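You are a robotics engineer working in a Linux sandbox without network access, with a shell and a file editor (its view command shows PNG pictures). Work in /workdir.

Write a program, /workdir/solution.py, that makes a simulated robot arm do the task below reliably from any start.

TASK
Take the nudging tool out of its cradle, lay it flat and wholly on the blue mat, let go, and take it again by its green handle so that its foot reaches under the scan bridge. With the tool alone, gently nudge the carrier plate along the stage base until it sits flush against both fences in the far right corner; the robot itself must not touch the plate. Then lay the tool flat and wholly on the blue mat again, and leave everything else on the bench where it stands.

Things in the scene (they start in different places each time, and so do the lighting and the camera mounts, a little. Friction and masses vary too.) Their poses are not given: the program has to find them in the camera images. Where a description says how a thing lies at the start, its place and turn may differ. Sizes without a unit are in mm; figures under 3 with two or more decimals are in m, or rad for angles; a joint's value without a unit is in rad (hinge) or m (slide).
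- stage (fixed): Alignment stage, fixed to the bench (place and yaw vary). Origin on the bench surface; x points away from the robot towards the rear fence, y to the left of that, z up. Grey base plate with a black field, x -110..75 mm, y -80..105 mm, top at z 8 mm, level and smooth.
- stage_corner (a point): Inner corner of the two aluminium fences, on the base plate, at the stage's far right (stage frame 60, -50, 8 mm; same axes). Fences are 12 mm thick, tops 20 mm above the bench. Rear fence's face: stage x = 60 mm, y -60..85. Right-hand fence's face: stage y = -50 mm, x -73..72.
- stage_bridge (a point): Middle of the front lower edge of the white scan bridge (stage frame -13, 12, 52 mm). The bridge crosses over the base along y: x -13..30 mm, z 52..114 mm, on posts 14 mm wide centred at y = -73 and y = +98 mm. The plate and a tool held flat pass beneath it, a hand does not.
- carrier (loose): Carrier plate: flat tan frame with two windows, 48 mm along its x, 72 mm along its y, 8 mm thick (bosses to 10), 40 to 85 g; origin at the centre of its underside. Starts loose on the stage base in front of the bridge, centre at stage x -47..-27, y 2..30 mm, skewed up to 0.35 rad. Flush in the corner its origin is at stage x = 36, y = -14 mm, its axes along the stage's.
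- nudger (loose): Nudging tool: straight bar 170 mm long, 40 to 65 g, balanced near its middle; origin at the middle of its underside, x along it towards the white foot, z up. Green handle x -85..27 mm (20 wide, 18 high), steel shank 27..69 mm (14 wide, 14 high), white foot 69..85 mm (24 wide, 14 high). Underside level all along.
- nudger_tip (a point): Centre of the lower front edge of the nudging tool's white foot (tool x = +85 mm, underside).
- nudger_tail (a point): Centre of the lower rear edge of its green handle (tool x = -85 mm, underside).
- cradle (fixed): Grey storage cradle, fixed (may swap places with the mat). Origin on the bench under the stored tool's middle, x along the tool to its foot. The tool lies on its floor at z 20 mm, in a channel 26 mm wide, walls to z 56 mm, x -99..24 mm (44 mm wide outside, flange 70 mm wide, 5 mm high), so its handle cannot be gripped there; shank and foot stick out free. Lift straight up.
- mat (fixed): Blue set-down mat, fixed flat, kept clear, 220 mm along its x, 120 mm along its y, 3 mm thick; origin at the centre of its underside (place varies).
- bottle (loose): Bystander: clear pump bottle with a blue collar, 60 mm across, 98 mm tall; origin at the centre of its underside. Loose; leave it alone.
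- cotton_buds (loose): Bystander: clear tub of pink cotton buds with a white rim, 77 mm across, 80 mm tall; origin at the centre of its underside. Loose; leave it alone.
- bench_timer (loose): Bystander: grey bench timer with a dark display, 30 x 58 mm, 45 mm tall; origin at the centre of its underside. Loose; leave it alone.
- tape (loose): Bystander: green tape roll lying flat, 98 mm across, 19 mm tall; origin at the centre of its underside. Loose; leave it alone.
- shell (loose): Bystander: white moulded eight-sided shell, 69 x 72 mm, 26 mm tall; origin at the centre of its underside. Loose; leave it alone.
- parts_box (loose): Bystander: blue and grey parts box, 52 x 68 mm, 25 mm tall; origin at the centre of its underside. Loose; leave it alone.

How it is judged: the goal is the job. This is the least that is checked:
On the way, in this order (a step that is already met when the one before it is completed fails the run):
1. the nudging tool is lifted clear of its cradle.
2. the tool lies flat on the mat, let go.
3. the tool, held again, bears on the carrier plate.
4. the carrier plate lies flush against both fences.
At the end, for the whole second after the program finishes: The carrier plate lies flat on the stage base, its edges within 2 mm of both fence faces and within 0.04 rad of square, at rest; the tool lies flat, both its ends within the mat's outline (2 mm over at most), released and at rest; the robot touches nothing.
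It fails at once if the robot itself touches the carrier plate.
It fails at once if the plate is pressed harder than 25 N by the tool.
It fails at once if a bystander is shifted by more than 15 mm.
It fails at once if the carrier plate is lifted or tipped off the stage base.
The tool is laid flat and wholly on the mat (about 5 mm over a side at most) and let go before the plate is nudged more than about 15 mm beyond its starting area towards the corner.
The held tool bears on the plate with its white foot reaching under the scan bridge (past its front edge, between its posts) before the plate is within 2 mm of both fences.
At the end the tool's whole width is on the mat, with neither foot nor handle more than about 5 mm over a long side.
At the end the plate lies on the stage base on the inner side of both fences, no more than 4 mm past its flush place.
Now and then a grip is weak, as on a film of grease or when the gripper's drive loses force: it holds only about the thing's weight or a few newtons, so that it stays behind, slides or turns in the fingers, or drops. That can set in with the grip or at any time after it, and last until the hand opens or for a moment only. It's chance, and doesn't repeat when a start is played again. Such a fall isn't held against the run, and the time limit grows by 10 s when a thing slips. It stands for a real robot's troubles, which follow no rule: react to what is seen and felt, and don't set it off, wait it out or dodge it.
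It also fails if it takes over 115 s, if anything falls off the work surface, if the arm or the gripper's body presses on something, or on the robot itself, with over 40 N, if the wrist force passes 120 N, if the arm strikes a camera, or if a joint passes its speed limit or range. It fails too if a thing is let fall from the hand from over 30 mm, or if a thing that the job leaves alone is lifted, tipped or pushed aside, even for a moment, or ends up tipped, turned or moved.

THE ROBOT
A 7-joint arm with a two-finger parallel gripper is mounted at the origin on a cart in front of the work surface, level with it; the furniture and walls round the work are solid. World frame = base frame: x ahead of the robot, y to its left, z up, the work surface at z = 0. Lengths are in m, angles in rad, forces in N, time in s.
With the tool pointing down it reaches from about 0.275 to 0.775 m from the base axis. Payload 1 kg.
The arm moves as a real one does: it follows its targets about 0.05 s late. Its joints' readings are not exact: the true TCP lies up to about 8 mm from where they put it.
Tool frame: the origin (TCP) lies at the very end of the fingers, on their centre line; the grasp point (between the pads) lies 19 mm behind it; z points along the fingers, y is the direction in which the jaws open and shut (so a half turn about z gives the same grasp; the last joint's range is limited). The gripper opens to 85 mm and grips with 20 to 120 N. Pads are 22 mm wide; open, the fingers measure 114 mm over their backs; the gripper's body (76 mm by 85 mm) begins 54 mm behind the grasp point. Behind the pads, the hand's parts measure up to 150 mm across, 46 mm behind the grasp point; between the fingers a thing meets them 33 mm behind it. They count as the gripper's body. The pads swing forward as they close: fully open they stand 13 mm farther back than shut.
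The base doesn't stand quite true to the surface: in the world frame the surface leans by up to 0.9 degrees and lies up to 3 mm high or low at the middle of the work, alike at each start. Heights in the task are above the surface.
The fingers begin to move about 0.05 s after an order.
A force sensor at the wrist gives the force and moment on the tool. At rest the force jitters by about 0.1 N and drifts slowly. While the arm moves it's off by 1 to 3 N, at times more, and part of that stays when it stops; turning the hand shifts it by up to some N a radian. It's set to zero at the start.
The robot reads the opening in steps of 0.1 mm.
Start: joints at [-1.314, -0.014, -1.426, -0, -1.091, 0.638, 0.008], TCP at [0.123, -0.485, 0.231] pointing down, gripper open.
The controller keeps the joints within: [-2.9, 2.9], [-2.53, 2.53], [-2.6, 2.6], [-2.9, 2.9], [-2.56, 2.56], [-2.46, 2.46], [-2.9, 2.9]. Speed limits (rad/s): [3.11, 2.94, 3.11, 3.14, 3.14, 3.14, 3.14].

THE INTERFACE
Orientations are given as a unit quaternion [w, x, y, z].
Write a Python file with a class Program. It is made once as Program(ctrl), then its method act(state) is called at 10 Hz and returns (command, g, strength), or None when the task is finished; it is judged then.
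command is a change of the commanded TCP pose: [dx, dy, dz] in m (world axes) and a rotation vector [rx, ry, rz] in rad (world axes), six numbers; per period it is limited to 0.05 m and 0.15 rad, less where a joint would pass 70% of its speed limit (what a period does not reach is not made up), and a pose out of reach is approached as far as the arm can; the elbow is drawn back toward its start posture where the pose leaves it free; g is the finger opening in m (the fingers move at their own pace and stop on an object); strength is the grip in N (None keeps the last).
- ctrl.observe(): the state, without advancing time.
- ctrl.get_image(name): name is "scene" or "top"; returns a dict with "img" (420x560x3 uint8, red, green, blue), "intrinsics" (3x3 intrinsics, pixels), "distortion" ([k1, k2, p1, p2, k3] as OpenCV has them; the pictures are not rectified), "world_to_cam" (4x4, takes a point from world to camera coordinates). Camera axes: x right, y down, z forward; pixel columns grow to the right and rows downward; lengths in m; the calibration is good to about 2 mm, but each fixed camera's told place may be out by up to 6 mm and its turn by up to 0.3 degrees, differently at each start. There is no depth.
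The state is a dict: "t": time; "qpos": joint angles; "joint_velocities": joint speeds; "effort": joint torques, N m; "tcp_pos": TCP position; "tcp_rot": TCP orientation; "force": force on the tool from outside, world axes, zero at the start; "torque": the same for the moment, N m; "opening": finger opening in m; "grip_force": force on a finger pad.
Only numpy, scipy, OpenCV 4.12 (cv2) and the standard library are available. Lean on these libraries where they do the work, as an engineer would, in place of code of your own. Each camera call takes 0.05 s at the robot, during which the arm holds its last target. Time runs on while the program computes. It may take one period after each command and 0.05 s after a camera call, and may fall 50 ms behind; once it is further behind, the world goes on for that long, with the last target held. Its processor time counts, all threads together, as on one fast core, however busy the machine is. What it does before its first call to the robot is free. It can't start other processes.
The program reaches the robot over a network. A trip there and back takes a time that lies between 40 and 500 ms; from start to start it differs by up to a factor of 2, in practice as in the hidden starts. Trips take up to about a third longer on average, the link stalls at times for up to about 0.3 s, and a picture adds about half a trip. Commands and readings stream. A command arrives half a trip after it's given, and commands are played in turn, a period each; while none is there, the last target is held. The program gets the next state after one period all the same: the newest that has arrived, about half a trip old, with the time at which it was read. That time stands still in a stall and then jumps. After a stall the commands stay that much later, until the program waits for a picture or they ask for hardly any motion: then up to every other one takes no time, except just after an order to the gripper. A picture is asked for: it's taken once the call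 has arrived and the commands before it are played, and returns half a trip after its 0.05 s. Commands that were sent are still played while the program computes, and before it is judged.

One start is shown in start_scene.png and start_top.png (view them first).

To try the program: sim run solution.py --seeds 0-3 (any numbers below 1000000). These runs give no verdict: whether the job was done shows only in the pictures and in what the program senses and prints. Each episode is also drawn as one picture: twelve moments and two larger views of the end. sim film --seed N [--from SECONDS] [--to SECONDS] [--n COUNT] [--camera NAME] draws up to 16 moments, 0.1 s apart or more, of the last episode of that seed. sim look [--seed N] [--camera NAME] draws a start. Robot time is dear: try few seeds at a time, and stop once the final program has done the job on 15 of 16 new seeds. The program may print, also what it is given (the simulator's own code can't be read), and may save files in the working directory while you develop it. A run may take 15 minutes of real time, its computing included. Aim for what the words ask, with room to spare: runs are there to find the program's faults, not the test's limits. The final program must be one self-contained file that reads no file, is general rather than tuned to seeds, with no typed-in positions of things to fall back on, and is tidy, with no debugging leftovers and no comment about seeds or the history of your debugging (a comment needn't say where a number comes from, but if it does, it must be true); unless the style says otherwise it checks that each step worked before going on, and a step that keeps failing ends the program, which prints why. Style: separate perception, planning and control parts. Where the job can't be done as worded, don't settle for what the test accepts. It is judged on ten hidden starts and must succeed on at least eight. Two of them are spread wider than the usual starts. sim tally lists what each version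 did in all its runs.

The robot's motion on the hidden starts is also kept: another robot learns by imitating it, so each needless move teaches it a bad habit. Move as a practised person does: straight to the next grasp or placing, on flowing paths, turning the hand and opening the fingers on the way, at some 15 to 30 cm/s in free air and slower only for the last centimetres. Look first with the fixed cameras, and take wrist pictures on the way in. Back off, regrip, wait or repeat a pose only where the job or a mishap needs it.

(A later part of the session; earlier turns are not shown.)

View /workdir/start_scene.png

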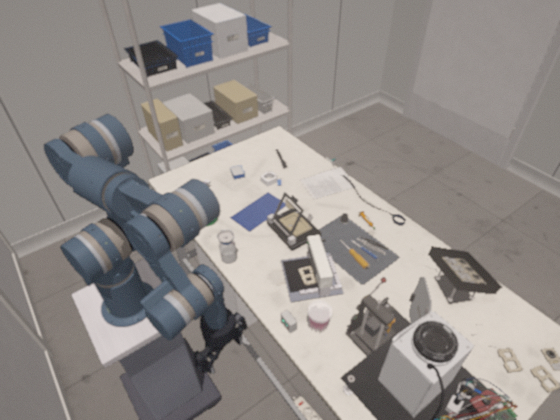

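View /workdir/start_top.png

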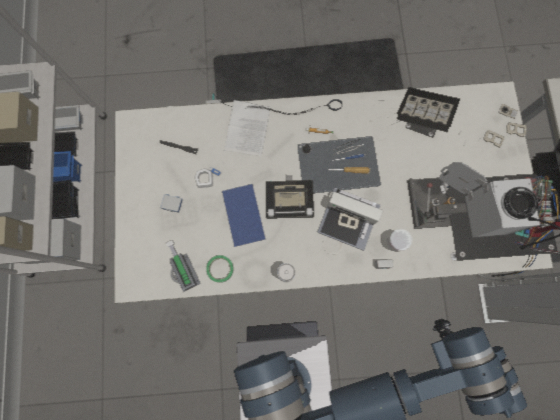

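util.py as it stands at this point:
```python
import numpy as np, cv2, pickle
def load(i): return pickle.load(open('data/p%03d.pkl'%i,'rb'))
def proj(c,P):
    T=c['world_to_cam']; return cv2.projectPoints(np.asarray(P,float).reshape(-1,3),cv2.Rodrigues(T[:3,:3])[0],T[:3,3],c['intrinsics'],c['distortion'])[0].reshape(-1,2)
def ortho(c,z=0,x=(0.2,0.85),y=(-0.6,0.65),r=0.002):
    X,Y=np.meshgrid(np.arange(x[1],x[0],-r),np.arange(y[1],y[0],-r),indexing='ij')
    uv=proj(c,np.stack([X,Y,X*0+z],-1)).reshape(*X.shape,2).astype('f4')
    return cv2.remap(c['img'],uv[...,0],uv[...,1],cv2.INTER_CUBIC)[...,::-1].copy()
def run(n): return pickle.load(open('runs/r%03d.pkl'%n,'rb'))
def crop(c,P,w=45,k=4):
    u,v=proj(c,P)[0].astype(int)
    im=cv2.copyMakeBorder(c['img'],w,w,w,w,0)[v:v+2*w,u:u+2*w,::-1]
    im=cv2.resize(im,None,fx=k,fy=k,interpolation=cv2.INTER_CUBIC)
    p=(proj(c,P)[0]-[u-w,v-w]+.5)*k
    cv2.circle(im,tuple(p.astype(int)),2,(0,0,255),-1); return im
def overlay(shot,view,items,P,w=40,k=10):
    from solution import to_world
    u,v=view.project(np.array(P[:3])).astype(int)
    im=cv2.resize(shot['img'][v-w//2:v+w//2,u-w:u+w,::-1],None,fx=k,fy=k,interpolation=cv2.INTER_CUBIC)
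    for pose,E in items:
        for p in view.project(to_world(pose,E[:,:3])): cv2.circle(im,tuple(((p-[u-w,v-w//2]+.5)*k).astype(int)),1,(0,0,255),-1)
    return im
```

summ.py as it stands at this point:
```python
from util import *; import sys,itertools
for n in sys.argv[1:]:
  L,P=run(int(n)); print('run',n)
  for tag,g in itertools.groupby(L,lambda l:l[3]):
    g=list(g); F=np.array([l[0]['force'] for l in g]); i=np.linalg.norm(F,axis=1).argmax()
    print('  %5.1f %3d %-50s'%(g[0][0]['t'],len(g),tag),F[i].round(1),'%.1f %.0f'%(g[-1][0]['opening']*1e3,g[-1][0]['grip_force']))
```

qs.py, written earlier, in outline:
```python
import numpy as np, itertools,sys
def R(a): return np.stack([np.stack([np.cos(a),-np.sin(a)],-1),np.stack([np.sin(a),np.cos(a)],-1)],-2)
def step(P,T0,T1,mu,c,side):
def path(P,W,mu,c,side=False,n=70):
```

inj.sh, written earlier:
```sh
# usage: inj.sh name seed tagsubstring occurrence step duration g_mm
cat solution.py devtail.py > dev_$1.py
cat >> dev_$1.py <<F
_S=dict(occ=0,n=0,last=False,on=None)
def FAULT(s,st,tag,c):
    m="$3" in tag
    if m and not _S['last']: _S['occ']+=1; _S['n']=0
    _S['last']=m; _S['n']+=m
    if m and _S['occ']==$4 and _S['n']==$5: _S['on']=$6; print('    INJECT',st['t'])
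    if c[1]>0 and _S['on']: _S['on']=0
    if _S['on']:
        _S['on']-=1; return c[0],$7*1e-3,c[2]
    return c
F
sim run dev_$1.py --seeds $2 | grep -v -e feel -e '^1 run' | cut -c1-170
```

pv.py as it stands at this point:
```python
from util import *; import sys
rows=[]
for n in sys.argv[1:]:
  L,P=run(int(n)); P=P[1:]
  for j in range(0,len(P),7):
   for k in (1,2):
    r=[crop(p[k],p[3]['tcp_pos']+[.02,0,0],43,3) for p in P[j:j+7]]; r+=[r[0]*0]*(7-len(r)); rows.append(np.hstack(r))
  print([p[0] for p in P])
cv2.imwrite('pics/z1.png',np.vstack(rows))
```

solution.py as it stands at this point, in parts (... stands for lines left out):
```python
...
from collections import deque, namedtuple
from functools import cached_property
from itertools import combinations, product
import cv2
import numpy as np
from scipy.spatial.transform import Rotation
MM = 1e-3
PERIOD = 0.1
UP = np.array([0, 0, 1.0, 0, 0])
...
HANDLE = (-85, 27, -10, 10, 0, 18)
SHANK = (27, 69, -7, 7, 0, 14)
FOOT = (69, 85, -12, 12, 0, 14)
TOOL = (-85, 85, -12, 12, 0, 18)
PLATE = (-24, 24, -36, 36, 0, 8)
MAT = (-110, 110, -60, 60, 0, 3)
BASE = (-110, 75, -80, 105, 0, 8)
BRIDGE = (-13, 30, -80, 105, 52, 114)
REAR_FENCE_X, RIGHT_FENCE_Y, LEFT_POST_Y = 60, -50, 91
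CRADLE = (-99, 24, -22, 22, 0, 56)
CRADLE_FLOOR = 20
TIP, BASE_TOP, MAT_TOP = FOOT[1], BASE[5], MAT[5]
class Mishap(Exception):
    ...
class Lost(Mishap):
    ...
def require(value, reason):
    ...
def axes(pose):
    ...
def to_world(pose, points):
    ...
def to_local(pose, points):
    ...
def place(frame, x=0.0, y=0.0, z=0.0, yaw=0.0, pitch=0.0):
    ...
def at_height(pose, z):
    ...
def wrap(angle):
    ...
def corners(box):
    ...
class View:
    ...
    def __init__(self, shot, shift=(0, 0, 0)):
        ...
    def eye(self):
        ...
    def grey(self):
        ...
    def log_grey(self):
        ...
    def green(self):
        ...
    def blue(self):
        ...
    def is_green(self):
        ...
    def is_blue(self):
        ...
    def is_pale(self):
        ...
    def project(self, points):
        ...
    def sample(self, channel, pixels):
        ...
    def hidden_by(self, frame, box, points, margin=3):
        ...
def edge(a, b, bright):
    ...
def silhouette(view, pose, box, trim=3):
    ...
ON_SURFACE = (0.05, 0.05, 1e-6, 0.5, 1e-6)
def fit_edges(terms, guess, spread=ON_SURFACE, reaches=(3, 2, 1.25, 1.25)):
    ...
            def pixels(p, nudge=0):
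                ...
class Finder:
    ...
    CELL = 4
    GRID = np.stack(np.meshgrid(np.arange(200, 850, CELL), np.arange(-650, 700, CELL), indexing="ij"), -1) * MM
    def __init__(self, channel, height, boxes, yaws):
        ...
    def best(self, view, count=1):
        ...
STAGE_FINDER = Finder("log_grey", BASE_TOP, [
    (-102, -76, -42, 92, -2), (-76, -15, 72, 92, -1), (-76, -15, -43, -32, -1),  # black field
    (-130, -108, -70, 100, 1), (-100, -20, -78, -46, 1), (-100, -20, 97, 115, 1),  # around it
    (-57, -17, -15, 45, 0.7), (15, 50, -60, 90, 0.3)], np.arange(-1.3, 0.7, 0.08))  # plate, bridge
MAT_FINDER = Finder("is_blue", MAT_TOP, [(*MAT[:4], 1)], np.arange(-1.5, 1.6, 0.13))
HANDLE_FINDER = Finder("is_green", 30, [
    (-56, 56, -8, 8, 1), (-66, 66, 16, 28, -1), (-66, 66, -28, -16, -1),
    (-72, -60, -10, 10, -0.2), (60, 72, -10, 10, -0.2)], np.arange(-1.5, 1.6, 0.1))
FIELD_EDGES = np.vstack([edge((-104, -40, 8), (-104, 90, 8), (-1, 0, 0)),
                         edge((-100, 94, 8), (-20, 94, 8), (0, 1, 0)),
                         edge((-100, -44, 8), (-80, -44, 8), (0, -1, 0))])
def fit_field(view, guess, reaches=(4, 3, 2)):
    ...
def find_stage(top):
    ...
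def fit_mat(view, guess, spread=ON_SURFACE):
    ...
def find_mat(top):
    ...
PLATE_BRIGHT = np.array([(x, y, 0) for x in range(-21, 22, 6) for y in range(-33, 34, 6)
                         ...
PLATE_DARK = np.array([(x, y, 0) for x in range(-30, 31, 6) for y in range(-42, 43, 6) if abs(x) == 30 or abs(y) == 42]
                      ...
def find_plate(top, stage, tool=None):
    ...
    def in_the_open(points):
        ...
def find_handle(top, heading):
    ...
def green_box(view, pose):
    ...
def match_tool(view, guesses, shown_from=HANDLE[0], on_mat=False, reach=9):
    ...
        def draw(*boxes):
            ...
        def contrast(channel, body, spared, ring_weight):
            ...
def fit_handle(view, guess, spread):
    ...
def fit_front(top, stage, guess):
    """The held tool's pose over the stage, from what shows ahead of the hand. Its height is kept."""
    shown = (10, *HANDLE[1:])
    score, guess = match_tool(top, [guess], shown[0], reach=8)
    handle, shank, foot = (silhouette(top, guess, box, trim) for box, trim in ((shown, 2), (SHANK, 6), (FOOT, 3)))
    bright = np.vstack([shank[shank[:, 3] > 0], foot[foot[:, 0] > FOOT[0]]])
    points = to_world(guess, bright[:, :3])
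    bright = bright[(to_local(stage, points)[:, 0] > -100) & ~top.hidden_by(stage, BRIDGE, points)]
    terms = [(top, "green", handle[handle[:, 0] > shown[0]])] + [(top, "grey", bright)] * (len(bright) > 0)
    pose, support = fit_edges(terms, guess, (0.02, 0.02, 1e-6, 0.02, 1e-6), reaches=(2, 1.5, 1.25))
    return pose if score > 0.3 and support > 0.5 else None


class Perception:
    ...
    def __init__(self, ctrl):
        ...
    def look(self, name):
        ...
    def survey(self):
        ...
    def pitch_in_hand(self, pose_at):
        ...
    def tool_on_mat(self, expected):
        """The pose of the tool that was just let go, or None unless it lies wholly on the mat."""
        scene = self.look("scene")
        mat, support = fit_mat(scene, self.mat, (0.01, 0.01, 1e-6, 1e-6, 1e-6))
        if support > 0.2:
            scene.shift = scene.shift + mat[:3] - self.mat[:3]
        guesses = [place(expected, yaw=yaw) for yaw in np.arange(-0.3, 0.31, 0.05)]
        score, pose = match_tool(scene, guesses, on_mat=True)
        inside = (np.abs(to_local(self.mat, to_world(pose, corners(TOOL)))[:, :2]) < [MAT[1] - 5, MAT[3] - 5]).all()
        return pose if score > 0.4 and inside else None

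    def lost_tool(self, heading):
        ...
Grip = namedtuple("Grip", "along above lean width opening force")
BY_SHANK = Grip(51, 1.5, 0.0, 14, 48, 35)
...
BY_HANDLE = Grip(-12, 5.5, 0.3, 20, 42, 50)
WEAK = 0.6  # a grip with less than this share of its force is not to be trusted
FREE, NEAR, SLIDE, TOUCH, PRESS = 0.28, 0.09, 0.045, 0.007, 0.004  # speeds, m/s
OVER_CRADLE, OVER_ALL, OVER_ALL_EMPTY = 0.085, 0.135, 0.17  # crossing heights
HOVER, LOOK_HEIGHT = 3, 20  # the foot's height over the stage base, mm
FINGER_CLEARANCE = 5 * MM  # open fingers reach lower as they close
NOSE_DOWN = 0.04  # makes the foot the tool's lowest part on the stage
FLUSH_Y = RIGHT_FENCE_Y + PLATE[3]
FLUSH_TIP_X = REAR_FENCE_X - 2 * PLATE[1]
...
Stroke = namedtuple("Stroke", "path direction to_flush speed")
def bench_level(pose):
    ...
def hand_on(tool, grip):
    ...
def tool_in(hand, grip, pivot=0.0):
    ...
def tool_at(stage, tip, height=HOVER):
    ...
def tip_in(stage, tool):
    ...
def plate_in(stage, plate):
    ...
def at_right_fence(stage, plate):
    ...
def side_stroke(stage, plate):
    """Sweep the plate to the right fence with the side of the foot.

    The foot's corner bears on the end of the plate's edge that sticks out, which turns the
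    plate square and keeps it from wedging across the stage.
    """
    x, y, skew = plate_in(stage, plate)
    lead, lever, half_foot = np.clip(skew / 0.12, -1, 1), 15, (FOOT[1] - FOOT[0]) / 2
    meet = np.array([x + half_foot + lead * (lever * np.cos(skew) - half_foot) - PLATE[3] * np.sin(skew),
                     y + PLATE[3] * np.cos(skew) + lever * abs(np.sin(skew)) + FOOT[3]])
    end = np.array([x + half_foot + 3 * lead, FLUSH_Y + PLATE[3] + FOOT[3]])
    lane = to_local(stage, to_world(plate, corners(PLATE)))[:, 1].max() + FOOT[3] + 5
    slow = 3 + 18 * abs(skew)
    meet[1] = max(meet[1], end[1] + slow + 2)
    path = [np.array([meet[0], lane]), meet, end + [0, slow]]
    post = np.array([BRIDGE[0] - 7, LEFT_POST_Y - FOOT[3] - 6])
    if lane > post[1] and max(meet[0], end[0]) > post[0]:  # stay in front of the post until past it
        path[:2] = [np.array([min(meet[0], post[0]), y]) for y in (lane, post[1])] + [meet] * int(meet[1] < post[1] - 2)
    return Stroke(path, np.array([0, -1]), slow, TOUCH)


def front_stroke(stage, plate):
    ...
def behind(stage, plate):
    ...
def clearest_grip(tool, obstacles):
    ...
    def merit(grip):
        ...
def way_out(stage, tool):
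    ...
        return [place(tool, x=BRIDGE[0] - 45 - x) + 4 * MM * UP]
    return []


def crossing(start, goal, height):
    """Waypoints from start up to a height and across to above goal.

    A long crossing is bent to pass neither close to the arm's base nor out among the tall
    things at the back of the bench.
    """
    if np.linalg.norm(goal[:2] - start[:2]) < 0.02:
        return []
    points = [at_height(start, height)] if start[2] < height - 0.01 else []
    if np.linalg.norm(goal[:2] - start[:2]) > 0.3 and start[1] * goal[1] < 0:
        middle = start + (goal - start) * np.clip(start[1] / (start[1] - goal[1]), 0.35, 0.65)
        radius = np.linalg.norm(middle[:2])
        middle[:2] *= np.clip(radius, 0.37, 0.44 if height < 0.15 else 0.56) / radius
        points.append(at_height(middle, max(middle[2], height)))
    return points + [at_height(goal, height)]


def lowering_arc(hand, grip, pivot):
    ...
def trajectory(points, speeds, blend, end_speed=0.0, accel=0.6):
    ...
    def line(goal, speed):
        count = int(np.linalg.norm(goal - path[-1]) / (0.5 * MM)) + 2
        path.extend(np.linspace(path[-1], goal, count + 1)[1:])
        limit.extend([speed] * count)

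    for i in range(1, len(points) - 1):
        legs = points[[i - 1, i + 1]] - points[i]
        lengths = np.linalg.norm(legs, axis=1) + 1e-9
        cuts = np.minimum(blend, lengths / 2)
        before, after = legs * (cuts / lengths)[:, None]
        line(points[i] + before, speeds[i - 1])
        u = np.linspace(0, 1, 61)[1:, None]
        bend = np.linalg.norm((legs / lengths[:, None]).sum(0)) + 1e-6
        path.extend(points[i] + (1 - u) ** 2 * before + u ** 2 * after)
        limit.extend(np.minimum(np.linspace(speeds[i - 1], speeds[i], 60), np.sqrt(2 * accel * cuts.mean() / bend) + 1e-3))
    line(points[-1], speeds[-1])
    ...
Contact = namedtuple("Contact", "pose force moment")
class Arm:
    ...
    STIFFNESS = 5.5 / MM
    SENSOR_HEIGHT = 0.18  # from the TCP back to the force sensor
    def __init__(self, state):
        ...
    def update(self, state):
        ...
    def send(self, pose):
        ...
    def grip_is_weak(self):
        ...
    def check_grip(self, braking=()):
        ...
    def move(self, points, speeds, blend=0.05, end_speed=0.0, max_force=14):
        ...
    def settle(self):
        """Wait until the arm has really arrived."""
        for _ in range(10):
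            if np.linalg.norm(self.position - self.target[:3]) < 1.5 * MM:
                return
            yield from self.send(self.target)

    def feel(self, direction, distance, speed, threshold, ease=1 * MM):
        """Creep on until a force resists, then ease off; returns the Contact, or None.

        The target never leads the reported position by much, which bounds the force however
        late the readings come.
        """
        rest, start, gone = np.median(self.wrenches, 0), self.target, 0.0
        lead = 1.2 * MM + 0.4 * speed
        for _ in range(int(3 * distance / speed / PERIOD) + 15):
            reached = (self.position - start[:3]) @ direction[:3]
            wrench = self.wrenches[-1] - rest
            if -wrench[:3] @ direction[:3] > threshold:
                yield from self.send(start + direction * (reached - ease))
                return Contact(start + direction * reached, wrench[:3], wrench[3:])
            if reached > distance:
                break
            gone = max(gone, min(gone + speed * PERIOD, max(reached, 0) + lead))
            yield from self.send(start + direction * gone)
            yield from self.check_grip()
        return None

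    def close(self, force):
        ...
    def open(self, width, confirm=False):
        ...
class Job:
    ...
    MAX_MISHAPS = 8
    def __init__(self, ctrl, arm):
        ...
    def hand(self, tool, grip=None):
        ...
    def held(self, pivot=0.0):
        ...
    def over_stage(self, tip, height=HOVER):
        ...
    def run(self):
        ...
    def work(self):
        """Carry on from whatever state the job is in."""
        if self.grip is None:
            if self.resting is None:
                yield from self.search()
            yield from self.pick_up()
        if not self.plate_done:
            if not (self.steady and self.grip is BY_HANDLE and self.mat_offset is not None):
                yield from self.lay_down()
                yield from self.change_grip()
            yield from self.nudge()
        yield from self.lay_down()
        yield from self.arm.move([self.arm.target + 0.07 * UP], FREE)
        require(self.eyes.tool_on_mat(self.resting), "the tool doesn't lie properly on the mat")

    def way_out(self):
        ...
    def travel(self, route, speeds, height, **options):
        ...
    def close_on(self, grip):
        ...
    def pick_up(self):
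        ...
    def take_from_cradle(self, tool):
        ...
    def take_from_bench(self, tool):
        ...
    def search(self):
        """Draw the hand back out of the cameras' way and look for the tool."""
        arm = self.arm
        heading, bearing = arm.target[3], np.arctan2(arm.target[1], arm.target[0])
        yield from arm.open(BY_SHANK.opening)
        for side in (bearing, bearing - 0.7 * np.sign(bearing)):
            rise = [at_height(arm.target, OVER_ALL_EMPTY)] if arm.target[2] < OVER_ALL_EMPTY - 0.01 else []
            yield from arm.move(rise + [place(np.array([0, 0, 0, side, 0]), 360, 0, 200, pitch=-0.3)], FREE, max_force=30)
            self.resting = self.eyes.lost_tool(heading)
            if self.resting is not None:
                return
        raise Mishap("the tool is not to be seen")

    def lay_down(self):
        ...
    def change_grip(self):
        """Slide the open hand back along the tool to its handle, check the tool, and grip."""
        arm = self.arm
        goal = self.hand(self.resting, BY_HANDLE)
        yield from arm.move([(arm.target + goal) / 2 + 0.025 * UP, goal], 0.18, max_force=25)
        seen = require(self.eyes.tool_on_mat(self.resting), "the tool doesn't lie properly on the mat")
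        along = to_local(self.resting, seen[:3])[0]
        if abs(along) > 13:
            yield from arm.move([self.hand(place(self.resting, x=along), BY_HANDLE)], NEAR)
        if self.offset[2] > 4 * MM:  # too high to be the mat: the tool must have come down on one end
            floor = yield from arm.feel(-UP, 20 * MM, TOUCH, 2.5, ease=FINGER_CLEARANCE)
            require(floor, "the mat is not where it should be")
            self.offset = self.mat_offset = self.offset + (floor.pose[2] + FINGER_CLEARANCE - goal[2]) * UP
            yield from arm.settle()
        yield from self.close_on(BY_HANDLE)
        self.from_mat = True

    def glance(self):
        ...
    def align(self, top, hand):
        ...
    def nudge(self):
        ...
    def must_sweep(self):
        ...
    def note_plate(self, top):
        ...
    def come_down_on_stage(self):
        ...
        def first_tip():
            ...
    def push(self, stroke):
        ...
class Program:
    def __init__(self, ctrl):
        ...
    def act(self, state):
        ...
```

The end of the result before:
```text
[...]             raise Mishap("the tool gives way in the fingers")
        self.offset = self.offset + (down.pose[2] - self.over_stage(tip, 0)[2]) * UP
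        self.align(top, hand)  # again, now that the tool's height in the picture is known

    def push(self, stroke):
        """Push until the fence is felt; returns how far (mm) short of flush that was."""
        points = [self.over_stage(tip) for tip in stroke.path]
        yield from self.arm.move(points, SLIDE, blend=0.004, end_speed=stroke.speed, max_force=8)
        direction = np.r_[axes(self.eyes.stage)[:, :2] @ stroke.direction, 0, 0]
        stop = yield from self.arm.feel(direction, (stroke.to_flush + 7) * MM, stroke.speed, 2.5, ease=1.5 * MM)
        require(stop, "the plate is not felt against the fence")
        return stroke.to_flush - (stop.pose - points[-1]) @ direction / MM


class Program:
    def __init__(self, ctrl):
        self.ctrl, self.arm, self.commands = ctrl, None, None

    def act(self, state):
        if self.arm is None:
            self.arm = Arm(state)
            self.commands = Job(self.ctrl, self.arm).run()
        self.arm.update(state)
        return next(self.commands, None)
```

```bash
cd /workdir; python3 - <<'E'
s=open('solution.py').read()
def rep(a,b):
    global s
    assert a in s,a
    s=s.replace(a,b)
rep("if np.linalg.norm(goal[:2] - start[:2]) > 0.3 and start[1] * goal[1] < 0:","if start[1] * goal[1] < 0:")
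rep("np.clip(radius, 0.37, 0.44 if height < 0.15 else 0.56)","np.clip(radius, 0.37, 0.45)")
rep('''    A long crossing is bent to pass neither close to the arm's base nor out among the tall
    things at the back of the bench.''','''    A crossing from one half of the bench to the other is bent to pass neither close to the
    arm's base nor out among the tall things at the back.''')
rep('''        inside = (np.abs(to_local(self.mat, to_world(pose, corners(TOOL)))[:, :2]) < [MAT[1] - 5, MAT[3] - 5]).all()
        return pose if score > 0.4 and inside else None
''','''        return pose if score > 0.4 and self.within_mat(pose) else None

    def within_mat(self, tool):
        outline = to_local(self.mat, to_world(tool, corners(TOOL)))
        return (np.abs(outline) < [MAT[1] - 5, MAT[3] - 5, MAT_TOP + TOOL[5] + 8]).all()
''')
rep('''                yield from self.search()
''','''                yield from self.search()
                if self.plate_done and self.eyes.within_mat(self.resting):
                    return
''')
rep('''        path[:2] = [np.array([min(meet[0], post[0]), y]) for y in (lane, post[1])] + [meet] * int(meet[1] < post[1] - 2)
''','''        path[:2] = [np.array([min(meet[0], post[0]), y]) for y in (lane, post[1])]
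''')
rep('''        limit.extend(np.minimum(np.linspace(speeds[i - 1], speeds[i], 60), np.sqrt(2 * accel * cuts.mean() / bend) + 1e-3))
''','''        corner_speed = np.sqrt(2 * accel * cuts.mean() / bend) + 1e-3
        limit.extend(np.minimum(np.linspace(speeds[i - 1], speeds[i], 60), corner_speed))
''')
rep('''            yield from arm.move(rise + [place(np.array([0, 0, 0, side, 0]), 360, 0, 200, pitch=-0.3)], FREE, max_force=30)
''','''            aside = place(np.array([0, 0, 0, side, 0]), x=360, z=200, pitch=-0.3)
            yield from arm.move(rise + [aside], FREE, max_force=30)
''')
rep("threshold, ease=1 * MM):","threshold, ease):")
rep("self.offset[2] > 4 * MM:  # too high to be the mat: the tool must have come down on one end","self.offset[2] > 4 * MM:  # suspiciously high: the tool may have come down on one end")
rep('''    terms = [(top, "green", handle[handle[:, 0] > shown[0]])] + [(top, "grey", bright)] * (len(bright) > 0)
''','''    terms = [(top, "green", handle[handle[:, 0] > shown[0]])]
    if len(bright):
        terms.append((top, "grey", bright))
''')
open('solution.py','w').write(s)
E
awk 'length>120' solution.py
cat > gap.py <<'E'
from util import *; from solution import *; import sys
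class C:
    def __init__(s,d): s.d=d
    def get_image(s,n): return s.d[n]
ims=[]
for n in range(int(sys.argv[1]),int(sys.argv[2])+1):
  L,P=run(n); e=Perception(C({p[0]:p[1] for p in P[:2]})); e.survey()
  a,b=View(P[0][1],e.shift['top']),View(P[-2][1],e.shift['top'])
  X,Y=np.meshgrid(np.arange(48,68,1.),np.arange(-70,45,.5),indexing='ij'); uv=a.project(to_world(e.stage,np.dstack([X,Y,X*0+16])))
  A,B=a.sample('grey',uv),b.sample('grey',uv); d=(B*np.median(A/B)-A).sum(0); y=Y[0]
  from scipy.ndimage import gaussian_filter1d as G
  g=np.gradient(G(d,4)); w=(y>14)&(y<32); k=(-g[w]).clip(0)**3
  print(n,'left edge y %.1f'%((k*y[w]).sum()/k.sum()),'contrast %.0f'%d.max())
L,P=run(23); cv2.imwrite('pics/z1.png',np.hstack([crop(P[i][1],(.39,-.33,0),35,6) for i in (0,-2)]+[crop(P[i][1],(.39,-.33,0),35,6) for i in (1,-1)]))
E
python3 gap.py 6 28; bash inj.sh a 31 lay_down/travel 1 6 99 14.02
```

View /workdir/pics/z1.png

```text
6 left edge y 22.0 contrast 292
7 left edge y 18.7 contrast 136
8 left edge y 22.3 contrast 468
9 left edge y 21.4 contrast 188
10 left edge y 27.3 contrast 109
11 left edge y 22.4 contrast 182
12 left edge y 20.2 contrast 147
13 left edge y 19.0 contrast 95
14 left edge y 19.8 contrast 338
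15 left edge y 22.0 contrast 184
16 left edge y 16.5 contrast 196
17 left edge y 22.9 contrast 394
18 left edge y 22.5 contrast 264
19 left edge y 18.5 contrast 337
20 left edge y 22.2 contrast 189
21 left edge y 18.6 contrast 376
22 left edge y 21.4 contrast 428
23 left edge y 16.6 contrast 153
24 left edge y 19.1 contrast 240
25 left edge y 17.7 contrast 324
26 left edge y 17.5 contrast 217
27 left edge y 19.9 contrast 258
28 left edge y 19.4 contrast 365
seed 31: ran (2.76 s, 0.1 s of it while the program computed)
  peaks (forces smoothed over 0.04 s; joint_speed as a share of its limit): {'wrist_N': 0.02, 'joint_speed': 0.0}
  printed:
    Giving up: the plate is not to be seen on the stage.
        saved 29
```

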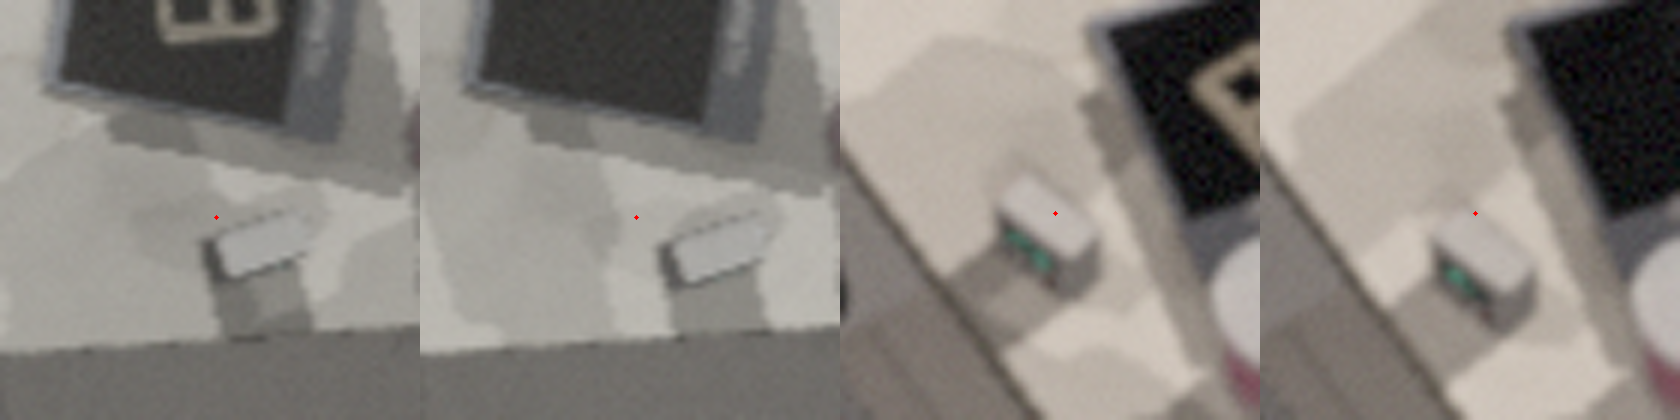

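```bash
cd /workdir; python3 summ.py 23 | tail -14; sim film --seed 25 --from 24 --to 34 --n 12 --camera scene; cat > t11.py <<'E'
from util import *; from solution import *; import solution
np.set_printoptions(suppress=True,precision=3)
f2=solution.fit_edges; log=[]
def g2(t,*a,**k):
    r=f2(t,*a,**k); log.append((r,t)); return r
solution.fit_edges=g2
L,P=run(29); v=View(P[0][1]); q=find_stage(v); print(q,[l[0][1] for l in log]); print(find_plate(v,q)); (p,sup),t=log[-1]; print(plate_in(q,p),sup)
a=overlay(P[0][1],v,[(q,FIELD_EDGES),(p,t[0][2])],place(q,-40),60,7)
L,P=run(23); v=View(P[0][1]); q=find_stage(v); print(q)
X,Y=np.meshgrid(np.arange(100,-320,-1.),np.arange(200,-220,-1.),indexing='ij')
im=cv2.remap(P[0][1]['img'],v.project(to_world(q,np.dstack([X,Y,X*0+40]))).astype('f4'),None,cv2.INTER_CUBIC)[...,::-1].copy()
for l in L:
    x,y,z=to_local(q,l[0]['tcp_pos']); cv2.circle(im,(int(200-y),int(100-x)),2,(0,0,255) if z<60 else (255,0,0),-1)
cv2.imwrite('pics/z1.png',np.hstack([a,im]))
E
python3 t11.py
```

View /workdir/pics/z1.png

```text
   17.5   6 change_grip/close_on/close                         [2.8 0.1 1.3] 18.5 52
   18.1  29 nudge/g/come_down_on_stage/travel/move             [ 2.1  0.7 -0.7] 18.5 52
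   21.0   5 nudge/g/come_down_on_stage/move                    [-0.5  0.9 -0.5] 18.5 52
   21.9  11 nudge/g/come_down_on_stage/g/feel                  [-0.4  0.3  2.2] 18.5 52
   23.0   7 nudge/g/push/move                                  [-1.   0.6  4.1] 18.5 52
   23.7  18 nudge/g/push/g/feel                                [1.3 3.5 0.1] 18.5 52
   25.5  11 nudge/move                                         [2.5 6.7 0.2] 18.5 52
   26.6  21 nudge/g/push/move                                  [-0.8 -0.2 -0.5] 18.5 52
   29.0  17 nudge/g/push/g/feel                                [-3.5  0.6  0.3] 18.5 52
   30.7  35 g/lay_down/travel/move                             [-6.6  1.5  0.7] 18.5 52
   34.1   7 g/lay_down/g/feel                                  [-1.7 -0.8  9.2] 18.5 53
   34.8   2 g/lay_down/open                                    [-3.9 -1.1 15.6] 18.5 54
   35.0   7 move                                               [-3.3 -1.2 15.6] 42.0 0
   35.8   1                                                    [0.2 0.5 0.5] 42.0 0
picture: /workdir/pics/part_1_25.png
[ 0.64  -0.085  0.    -1.607  0.   ] [np.float64(0.7307692307692307), np.float64(0.9102564102564102), np.float64(0.9487179487179487), np.float64(0.8461538461538461), np.float64(0.28205128205128205), np.float64(0.44871794871794873), np.float64(0.37755102040816324)]
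None
(np.float64(-49.9094187007966), np.float64(35.14404820523328), np.float64(0.025361930372899355)) 0.4074074074074074
[ 0.555 -0.358  0.    -0.253  0.   ]
```

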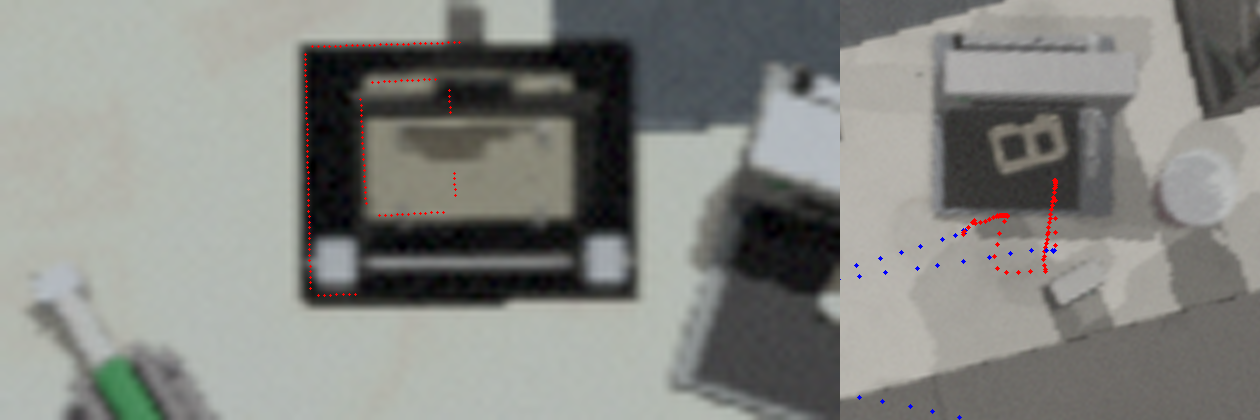

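```bash
cd /workdir; cat > q4.py <<'E'
from qs import *
G=np.array(list(itertools.product((-49,-25),(0,1.),(-.12,-.03,0,.03,.12),(.08,.15,.25,.5),(24,32),(-2,0,2))),float)
def trial(a,b,y0,y1,frac):
    x0,g,th,mu,c,e=G.T; z=x0*0; P=np.c_[x0,-50+g+36*np.cos(th)+np.where(th>0,17,24)*abs(np.sin(th)),th]
    p0=P[:,:2]+mv(R(th),np.c_[z-24,np.clip(a+30*th,0,14)]); p1=np.c_[z+11.9,z-14+b]
    def T(p,y): return np.c_[p-mv(R(z+y),np.array([0,12.]))+np.c_[z,e],z+y]
    W=[T(p0-[6,0],y0),T(p0+(p1-p0)*frac,y1),T(p1,y1)]
    P,F=path(P,W,mu,c,n=100)
    o=str((a,b,y0,y1))
    for m in (.08,.15,.25,.5):
        s=mu==m; gap=P[:,1]+14; o+=' | gap %.1f (sq %.1f, mean %.1f) th %.2f F %.0f'%(gap[s].max(),gap[s&(abs(th)<.05)].max(),gap[s].mean(),abs(P[s,2]).max(),F[s].max())
    print(o,flush=True)
from multiprocessing import Pool
Pool(4).starmap(trial,[(a,b,-.45,-.45,.5) for a in (4,6,8,10,12) for b in (-2,0,2,4)]+[(a,b,-.5,y,.7) for a,b in ((8,0),(8,3),(10,3)) for y in (-.04,-.1)])
E
OMP_NUM_THREADS=1 python3 q4.py | sort -V
cat > t12.py <<'E'
from util import *; from solution import *
S=[load(i)['top'][0] for i in range(24)]+[run(n)[1][0][1] for n in range(22,29)]; ims=[]
for s in S:
    v=View(s); q=find_stage(v)
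    X,Y=np.meshgrid(np.arange(0,-320,-1.6),np.arange(240,-160,-1.6),indexing='ij')
    im=cv2.remap(s['img'],v.project(to_world(q,np.dstack([X,Y,X*0+45]))).astype('f4'),None,cv2.INTER_CUBIC)[...,::-1].copy()
    for tip,yaw,col in (((-90,-14),-.5,(0,0,255)),((7,-23),-.5,(0,0,255)),((-30,34),0,(255,0,0))):
      f=np.array([tip[0]*MM,tip[1]*MM,0,yaw,0])
      for box in ((-170,0,-11,11),(-122,-85,-32,32)):
        p=to_world(f,[(box[0],box[2],0),(box[1],box[2],0),(box[1],box[3],0),(box[0],box[3],0)])/MM
        cv2.polylines(im,[np.int32(np.c_[(240-p[:,1])/1.6,-p[:,0]/1.6])],True,col)
    ims.append(im)
ims+=[ims[0]*0]*(32-len(ims))
cv2.imwrite('pics/z1.png',np.vstack([np.hstack(ims[j:j+8]) for j in range(0,32,8)]))
E
python3 t12.py
```

View /workdir/pics/z1.png

```text
(4, 0, -0.45, -0.45) | gap 6.6 (sq 1.2, mean 0.5) th 0.00 F 3 | gap 2.5 (sq 1.0, mean 0.3) th 0.00 F 3 | gap 2.2 (sq 0.3, mean 0.2) th 0.00 F 3 | gap 1.0 (sq -0.0, mean 0.0) th 0.00 F 6
(4, 2, -0.45, -0.45) | gap 4.0 (sq 0.6, mean 0.5) th 0.00 F 2 | gap 1.5 (sq 0.0, mean 0.3) th 0.00 F 3 | gap 1.5 (sq 0.0, mean 0.3) th 0.00 F 3 | gap 1.8 (sq 0.0, mean 0.3) th 0.00 F 6
(4, 4, -0.45, -0.45) | gap 2.8 (sq 1.1, mean 0.8) th 0.00 F 3 | gap 2.1 (sq 0.6, mean 0.5) th 0.00 F 3 | gap 2.4 (sq 0.7, mean 0.6) th 0.00 F 4 | gap 2.8 (sq 0.8, mean 0.6) th 0.01 F 9
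(4, -2, -0.45, -0.45) | gap 9.9 (sq 3.0, mean 1.1) th 0.00 F 5 | gap 4.9 (sq 2.7, mean 0.8) th 0.00 F 4 | gap 4.8 (sq 1.5, mean 0.6) th 0.00 F 5 | gap 5.5 (sq 0.0, mean 0.1) th 0.02 F 18
(6, 0, -0.45, -0.45) | gap 3.3 (sq 0.7, mean 0.3) th 0.00 F 3 | gap 1.4 (sq 0.5, mean 0.1) th 0.00 F 3 | gap 0.9 (sq 0.2, mean 0.0) th 0.00 F 3 | gap -0.0 (sq -0.0, mean -0.0) th 0.00 F 1
(6, 2, -0.45, -0.45) | gap 2.1 (sq 0.8, mean 0.3) th 0.00 F 2 | gap 0.6 (sq 0.0, mean 0.0) th 0.00 F 2 | gap 0.2 (sq 0.0, mean 0.0) th 0.00 F 2 | gap 0.1 (sq -0.0, mean 0.0) th 0.00 F 2
(6, 4, -0.45, -0.45) | gap 1.6 (sq 1.3, mean 0.7) th 0.00 F 3 | gap 1.2 (sq 0.4, mean 0.3) th 0.00 F 3 | gap 1.3 (sq 0.0, mean 0.3) th 0.00 F 4 | gap 1.6 (sq 0.0, mean 0.3) th 0.01 F 9
(6, -2, -0.45, -0.45) | gap 4.6 (sq 2.0, mean 0.6) th 0.00 F 3 | gap 2.4 (sq 1.7, mean 0.5) th 0.00 F 3 | gap 2.0 (sq 0.9, mean 0.2) th 0.00 F 4 | gap 0.0 (sq 0.0, mean -0.0) th 0.00 F 1
(8, 0, -0.5, -0.1) | gap 1.3 (sq 0.6, mean 0.2) th 0.00 F 2 | gap 0.5 (sq 0.4, mean 0.1) th 0.00 F 2 | gap 0.1 (sq 0.1, mean 0.0) th 0.00 F 3 | gap -0.0 (sq -0.0, mean -0.0) th 0.00 F 1
(8, 0, -0.5, -0.04) | gap 1.2 (sq 0.5, mean 0.2) th 0.00 F 2 | gap 0.5 (sq 0.4, mean 0.1) th 0.00 F 2 | gap 0.1 (sq 0.1, mean 0.0) th 0.00 F 3 | gap -0.0 (sq -0.0, mean -0.0) th 0.00 F 1
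(8, 0, -0.45, -0.45) | gap 1.3 (sq 0.6, mean 0.2) th 0.00 F 2 | gap 0.5 (sq 0.4, mean 0.1) th 0.00 F 2 | gap 0.1 (sq 0.1, mean 0.0) th 0.00 F 2 | gap -0.0 (sq -0.0, mean -0.0) th 0.00 F 1
(8, 2, -0.45, -0.45) | gap 1.4 (sq 1.1, mean 0.3) th 0.00 F 2 | gap 0.5 (sq 0.0, mean 0.0) th 0.00 F 3 | gap 0.0 (sq 0.0, mean 0.0) th 0.00 F 1 | gap -0.0 (sq -0.0, mean -0.0) th 0.00 F 1
(8, 3, -0.5, -0.1) | gap 1.6 (sq 1.3, mean 0.5) th 0.00 F 2 | gap 0.8 (sq 0.4, mean 0.1) th 0.00 F 3 | gap 0.0 (sq 0.0, mean 0.0) th 0.00 F 1 | gap -0.0 (sq -0.0, mean -0.0) th 0.00 F 1
(8, 3, -0.5, -0.04) | gap 0.9 (sq 0.9, mean 0.4) th 0.00 F 3 | gap 0.6 (sq 0.4, mean 0.0) th 0.00 F 3 | gap 0.0 (sq 0.0, mean -0.0) th 0.00 F 1 | gap -0.0 (sq -0.0, mean -0.0) th 0.00 F 1
(8, 4, -0.45, -0.45) | gap 1.8 (sq 1.5, mean 0.7) th 0.00 F 3 | gap 1.1 (sq 0.7, mean 0.2) th 0.00 F 3 | gap 0.1 (sq 0.0, mean 0.0) th 0.00 F 1 | gap 0.1 (sq -0.0, mean 0.0) th 0.00 F 2
(8, -2, -0.45, -0.45) | gap 2.5 (sq 1.5, mean 0.4) th 0.00 F 3 | gap 1.4 (sq 1.2, mean 0.3) th 0.00 F 3 | gap 0.8 (sq 0.6, mean 0.1) th 0.00 F 3 | gap 0.0 (sq 0.0, mean -0.0) th 0.00 F 1
(10, 0, -0.45, -0.45) | gap 1.2 (sq 0.8, mean 0.3) th 0.00 F 2 | gap 0.3 (sq 0.3, mean 0.1) th 0.00 F 2 | gap 0.1 (sq 0.1, mean 0.0) th 0.00 F 2 | gap -0.0 (sq -0.0, mean -0.0) th 0.00 F 2
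(10, 2, -0.45, -0.45) | gap 1.6 (sq 1.3, mean 0.5) th 0.00 F 2 | gap 0.8 (sq 0.3, mean 0.0) th 0.00 F 3 | gap 0.0 (sq 0.0, mean 0.0) th 0.00 F 1 | gap -0.0 (sq -0.0, mean -0.0) th 0.00 F 2
(10, 3, -0.5, -0.1) | gap 1.7 (sq 1.5, mean 0.7) th 0.00 F 2 | gap 1.1 (sq 0.6, mean 0.1) th 0.00 F 3 | gap 0.0 (sq 0.0, mean 0.0) th 0.00 F 1 | gap -0.0 (sq -0.0, mean -0.0) th 0.00 F 1
(10, 3, -0.5, -0.04) | gap 1.0 (sq 0.9, mean 0.5) th 0.00 F 2 | gap 0.7 (sq 0.5, mean 0.1) th 0.00 F 3 | gap 0.0 (sq 0.0, mean 0.0) th 0.00 F 1 | gap -0.0 (sq -0.0, mean -0.0) th 0.00 F 1
(10, 4, -0.45, -0.45) | gap 2.0 (sq 1.7, mean 0.9) th 0.00 F 3 | gap 1.3 (sq 0.9, mean 0.2) th 0.00 F 3 | gap 0.0 (sq 0.0, mean -0.0) th 0.00 F 1 | gap -0.0 (sq -0.0, mean -0.0) th 0.00 F 1
(10, -2, -0.45, -0.45) | gap 1.1 (sq 1.1, mean 0.3) th 0.00 F 3 | gap 1.0 (sq 1.0, mean 0.2) th 0.00 F 3 | gap 0.5 (sq 0.5, mean 0.1) th 0.00 F 3 | gap 0.0 (sq 0.0, mean -0.0) th 0.00 F 2
(12, 0, -0.45, -0.45) | gap 1.4 (sq 1.0, mean 0.3) th 0.00 F 2 | gap 0.4 (sq 0.2, mean 0.1) th 0.00 F 2 | gap 0.1 (sq 0.1, mean 0.0) th 0.00 F 2 | gap -0.0 (sq -0.0, mean -0.0) th 0.00 F 2
(12, 2, -0.45, -0.45) | gap 1.8 (sq 1.5, mean 0.6) th 0.00 F 2 | gap 1.0 (sq 0.6, mean 0.1) th 0.00 F 3 | gap 0.0 (sq 0.0, mean 0.0) th 0.00 F 1 | gap -0.0 (sq -0.0, mean -0.0) th 0.00 F 2
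(12, 4, -0.45, -0.45) | gap 2.2 (sq 1.9, mean 1.0) th 0.00 F 3 | gap 1.6 (sq 1.2, mean 0.3) th 0.00 F 3 | gap 0.2 (sq 0.0, mean 0.0) th 0.00 F 2 | gap -0.0 (sq -0.0, mean -0.0) th 0.00 F 2
(12, -2, -0.45, -0.45) | gap 0.9 (sq 0.9, mean 0.3) th 0.00 F 3 | gap 0.8 (sq 0.8, mean 0.2) th 0.00 F 3 | gap 0.4 (sq 0.4, mean 0.1) th 0.00 F 3 | gap 0.0 (sq 0.0, mean -0.0) th 0.00 F 2
```

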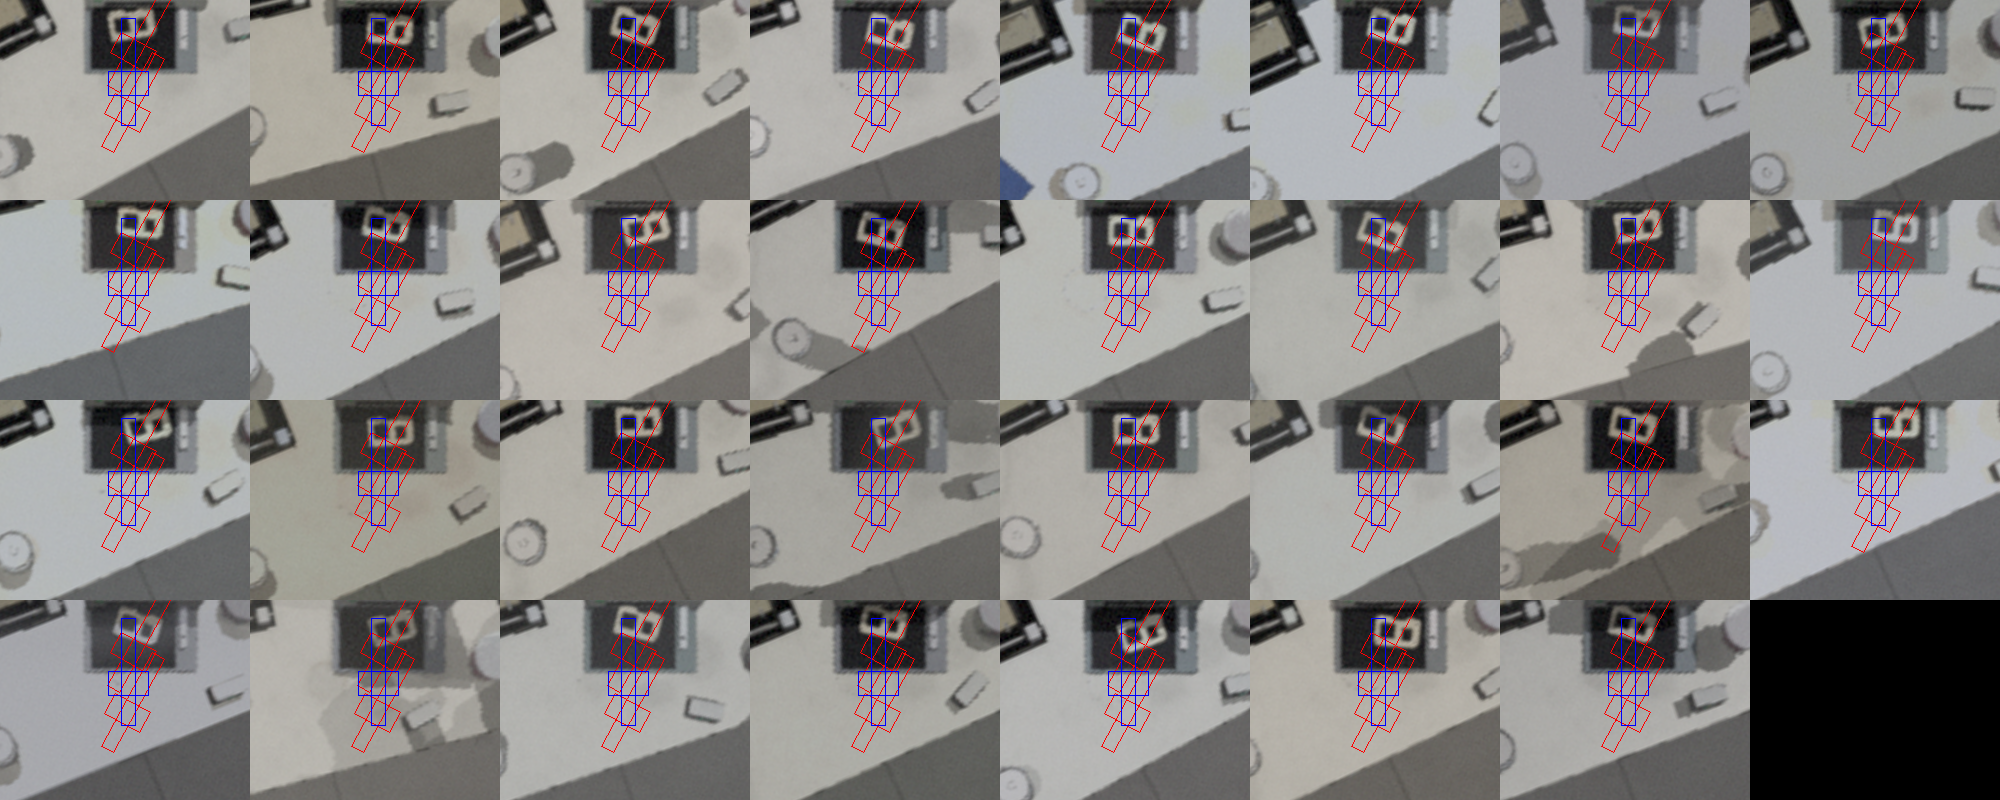

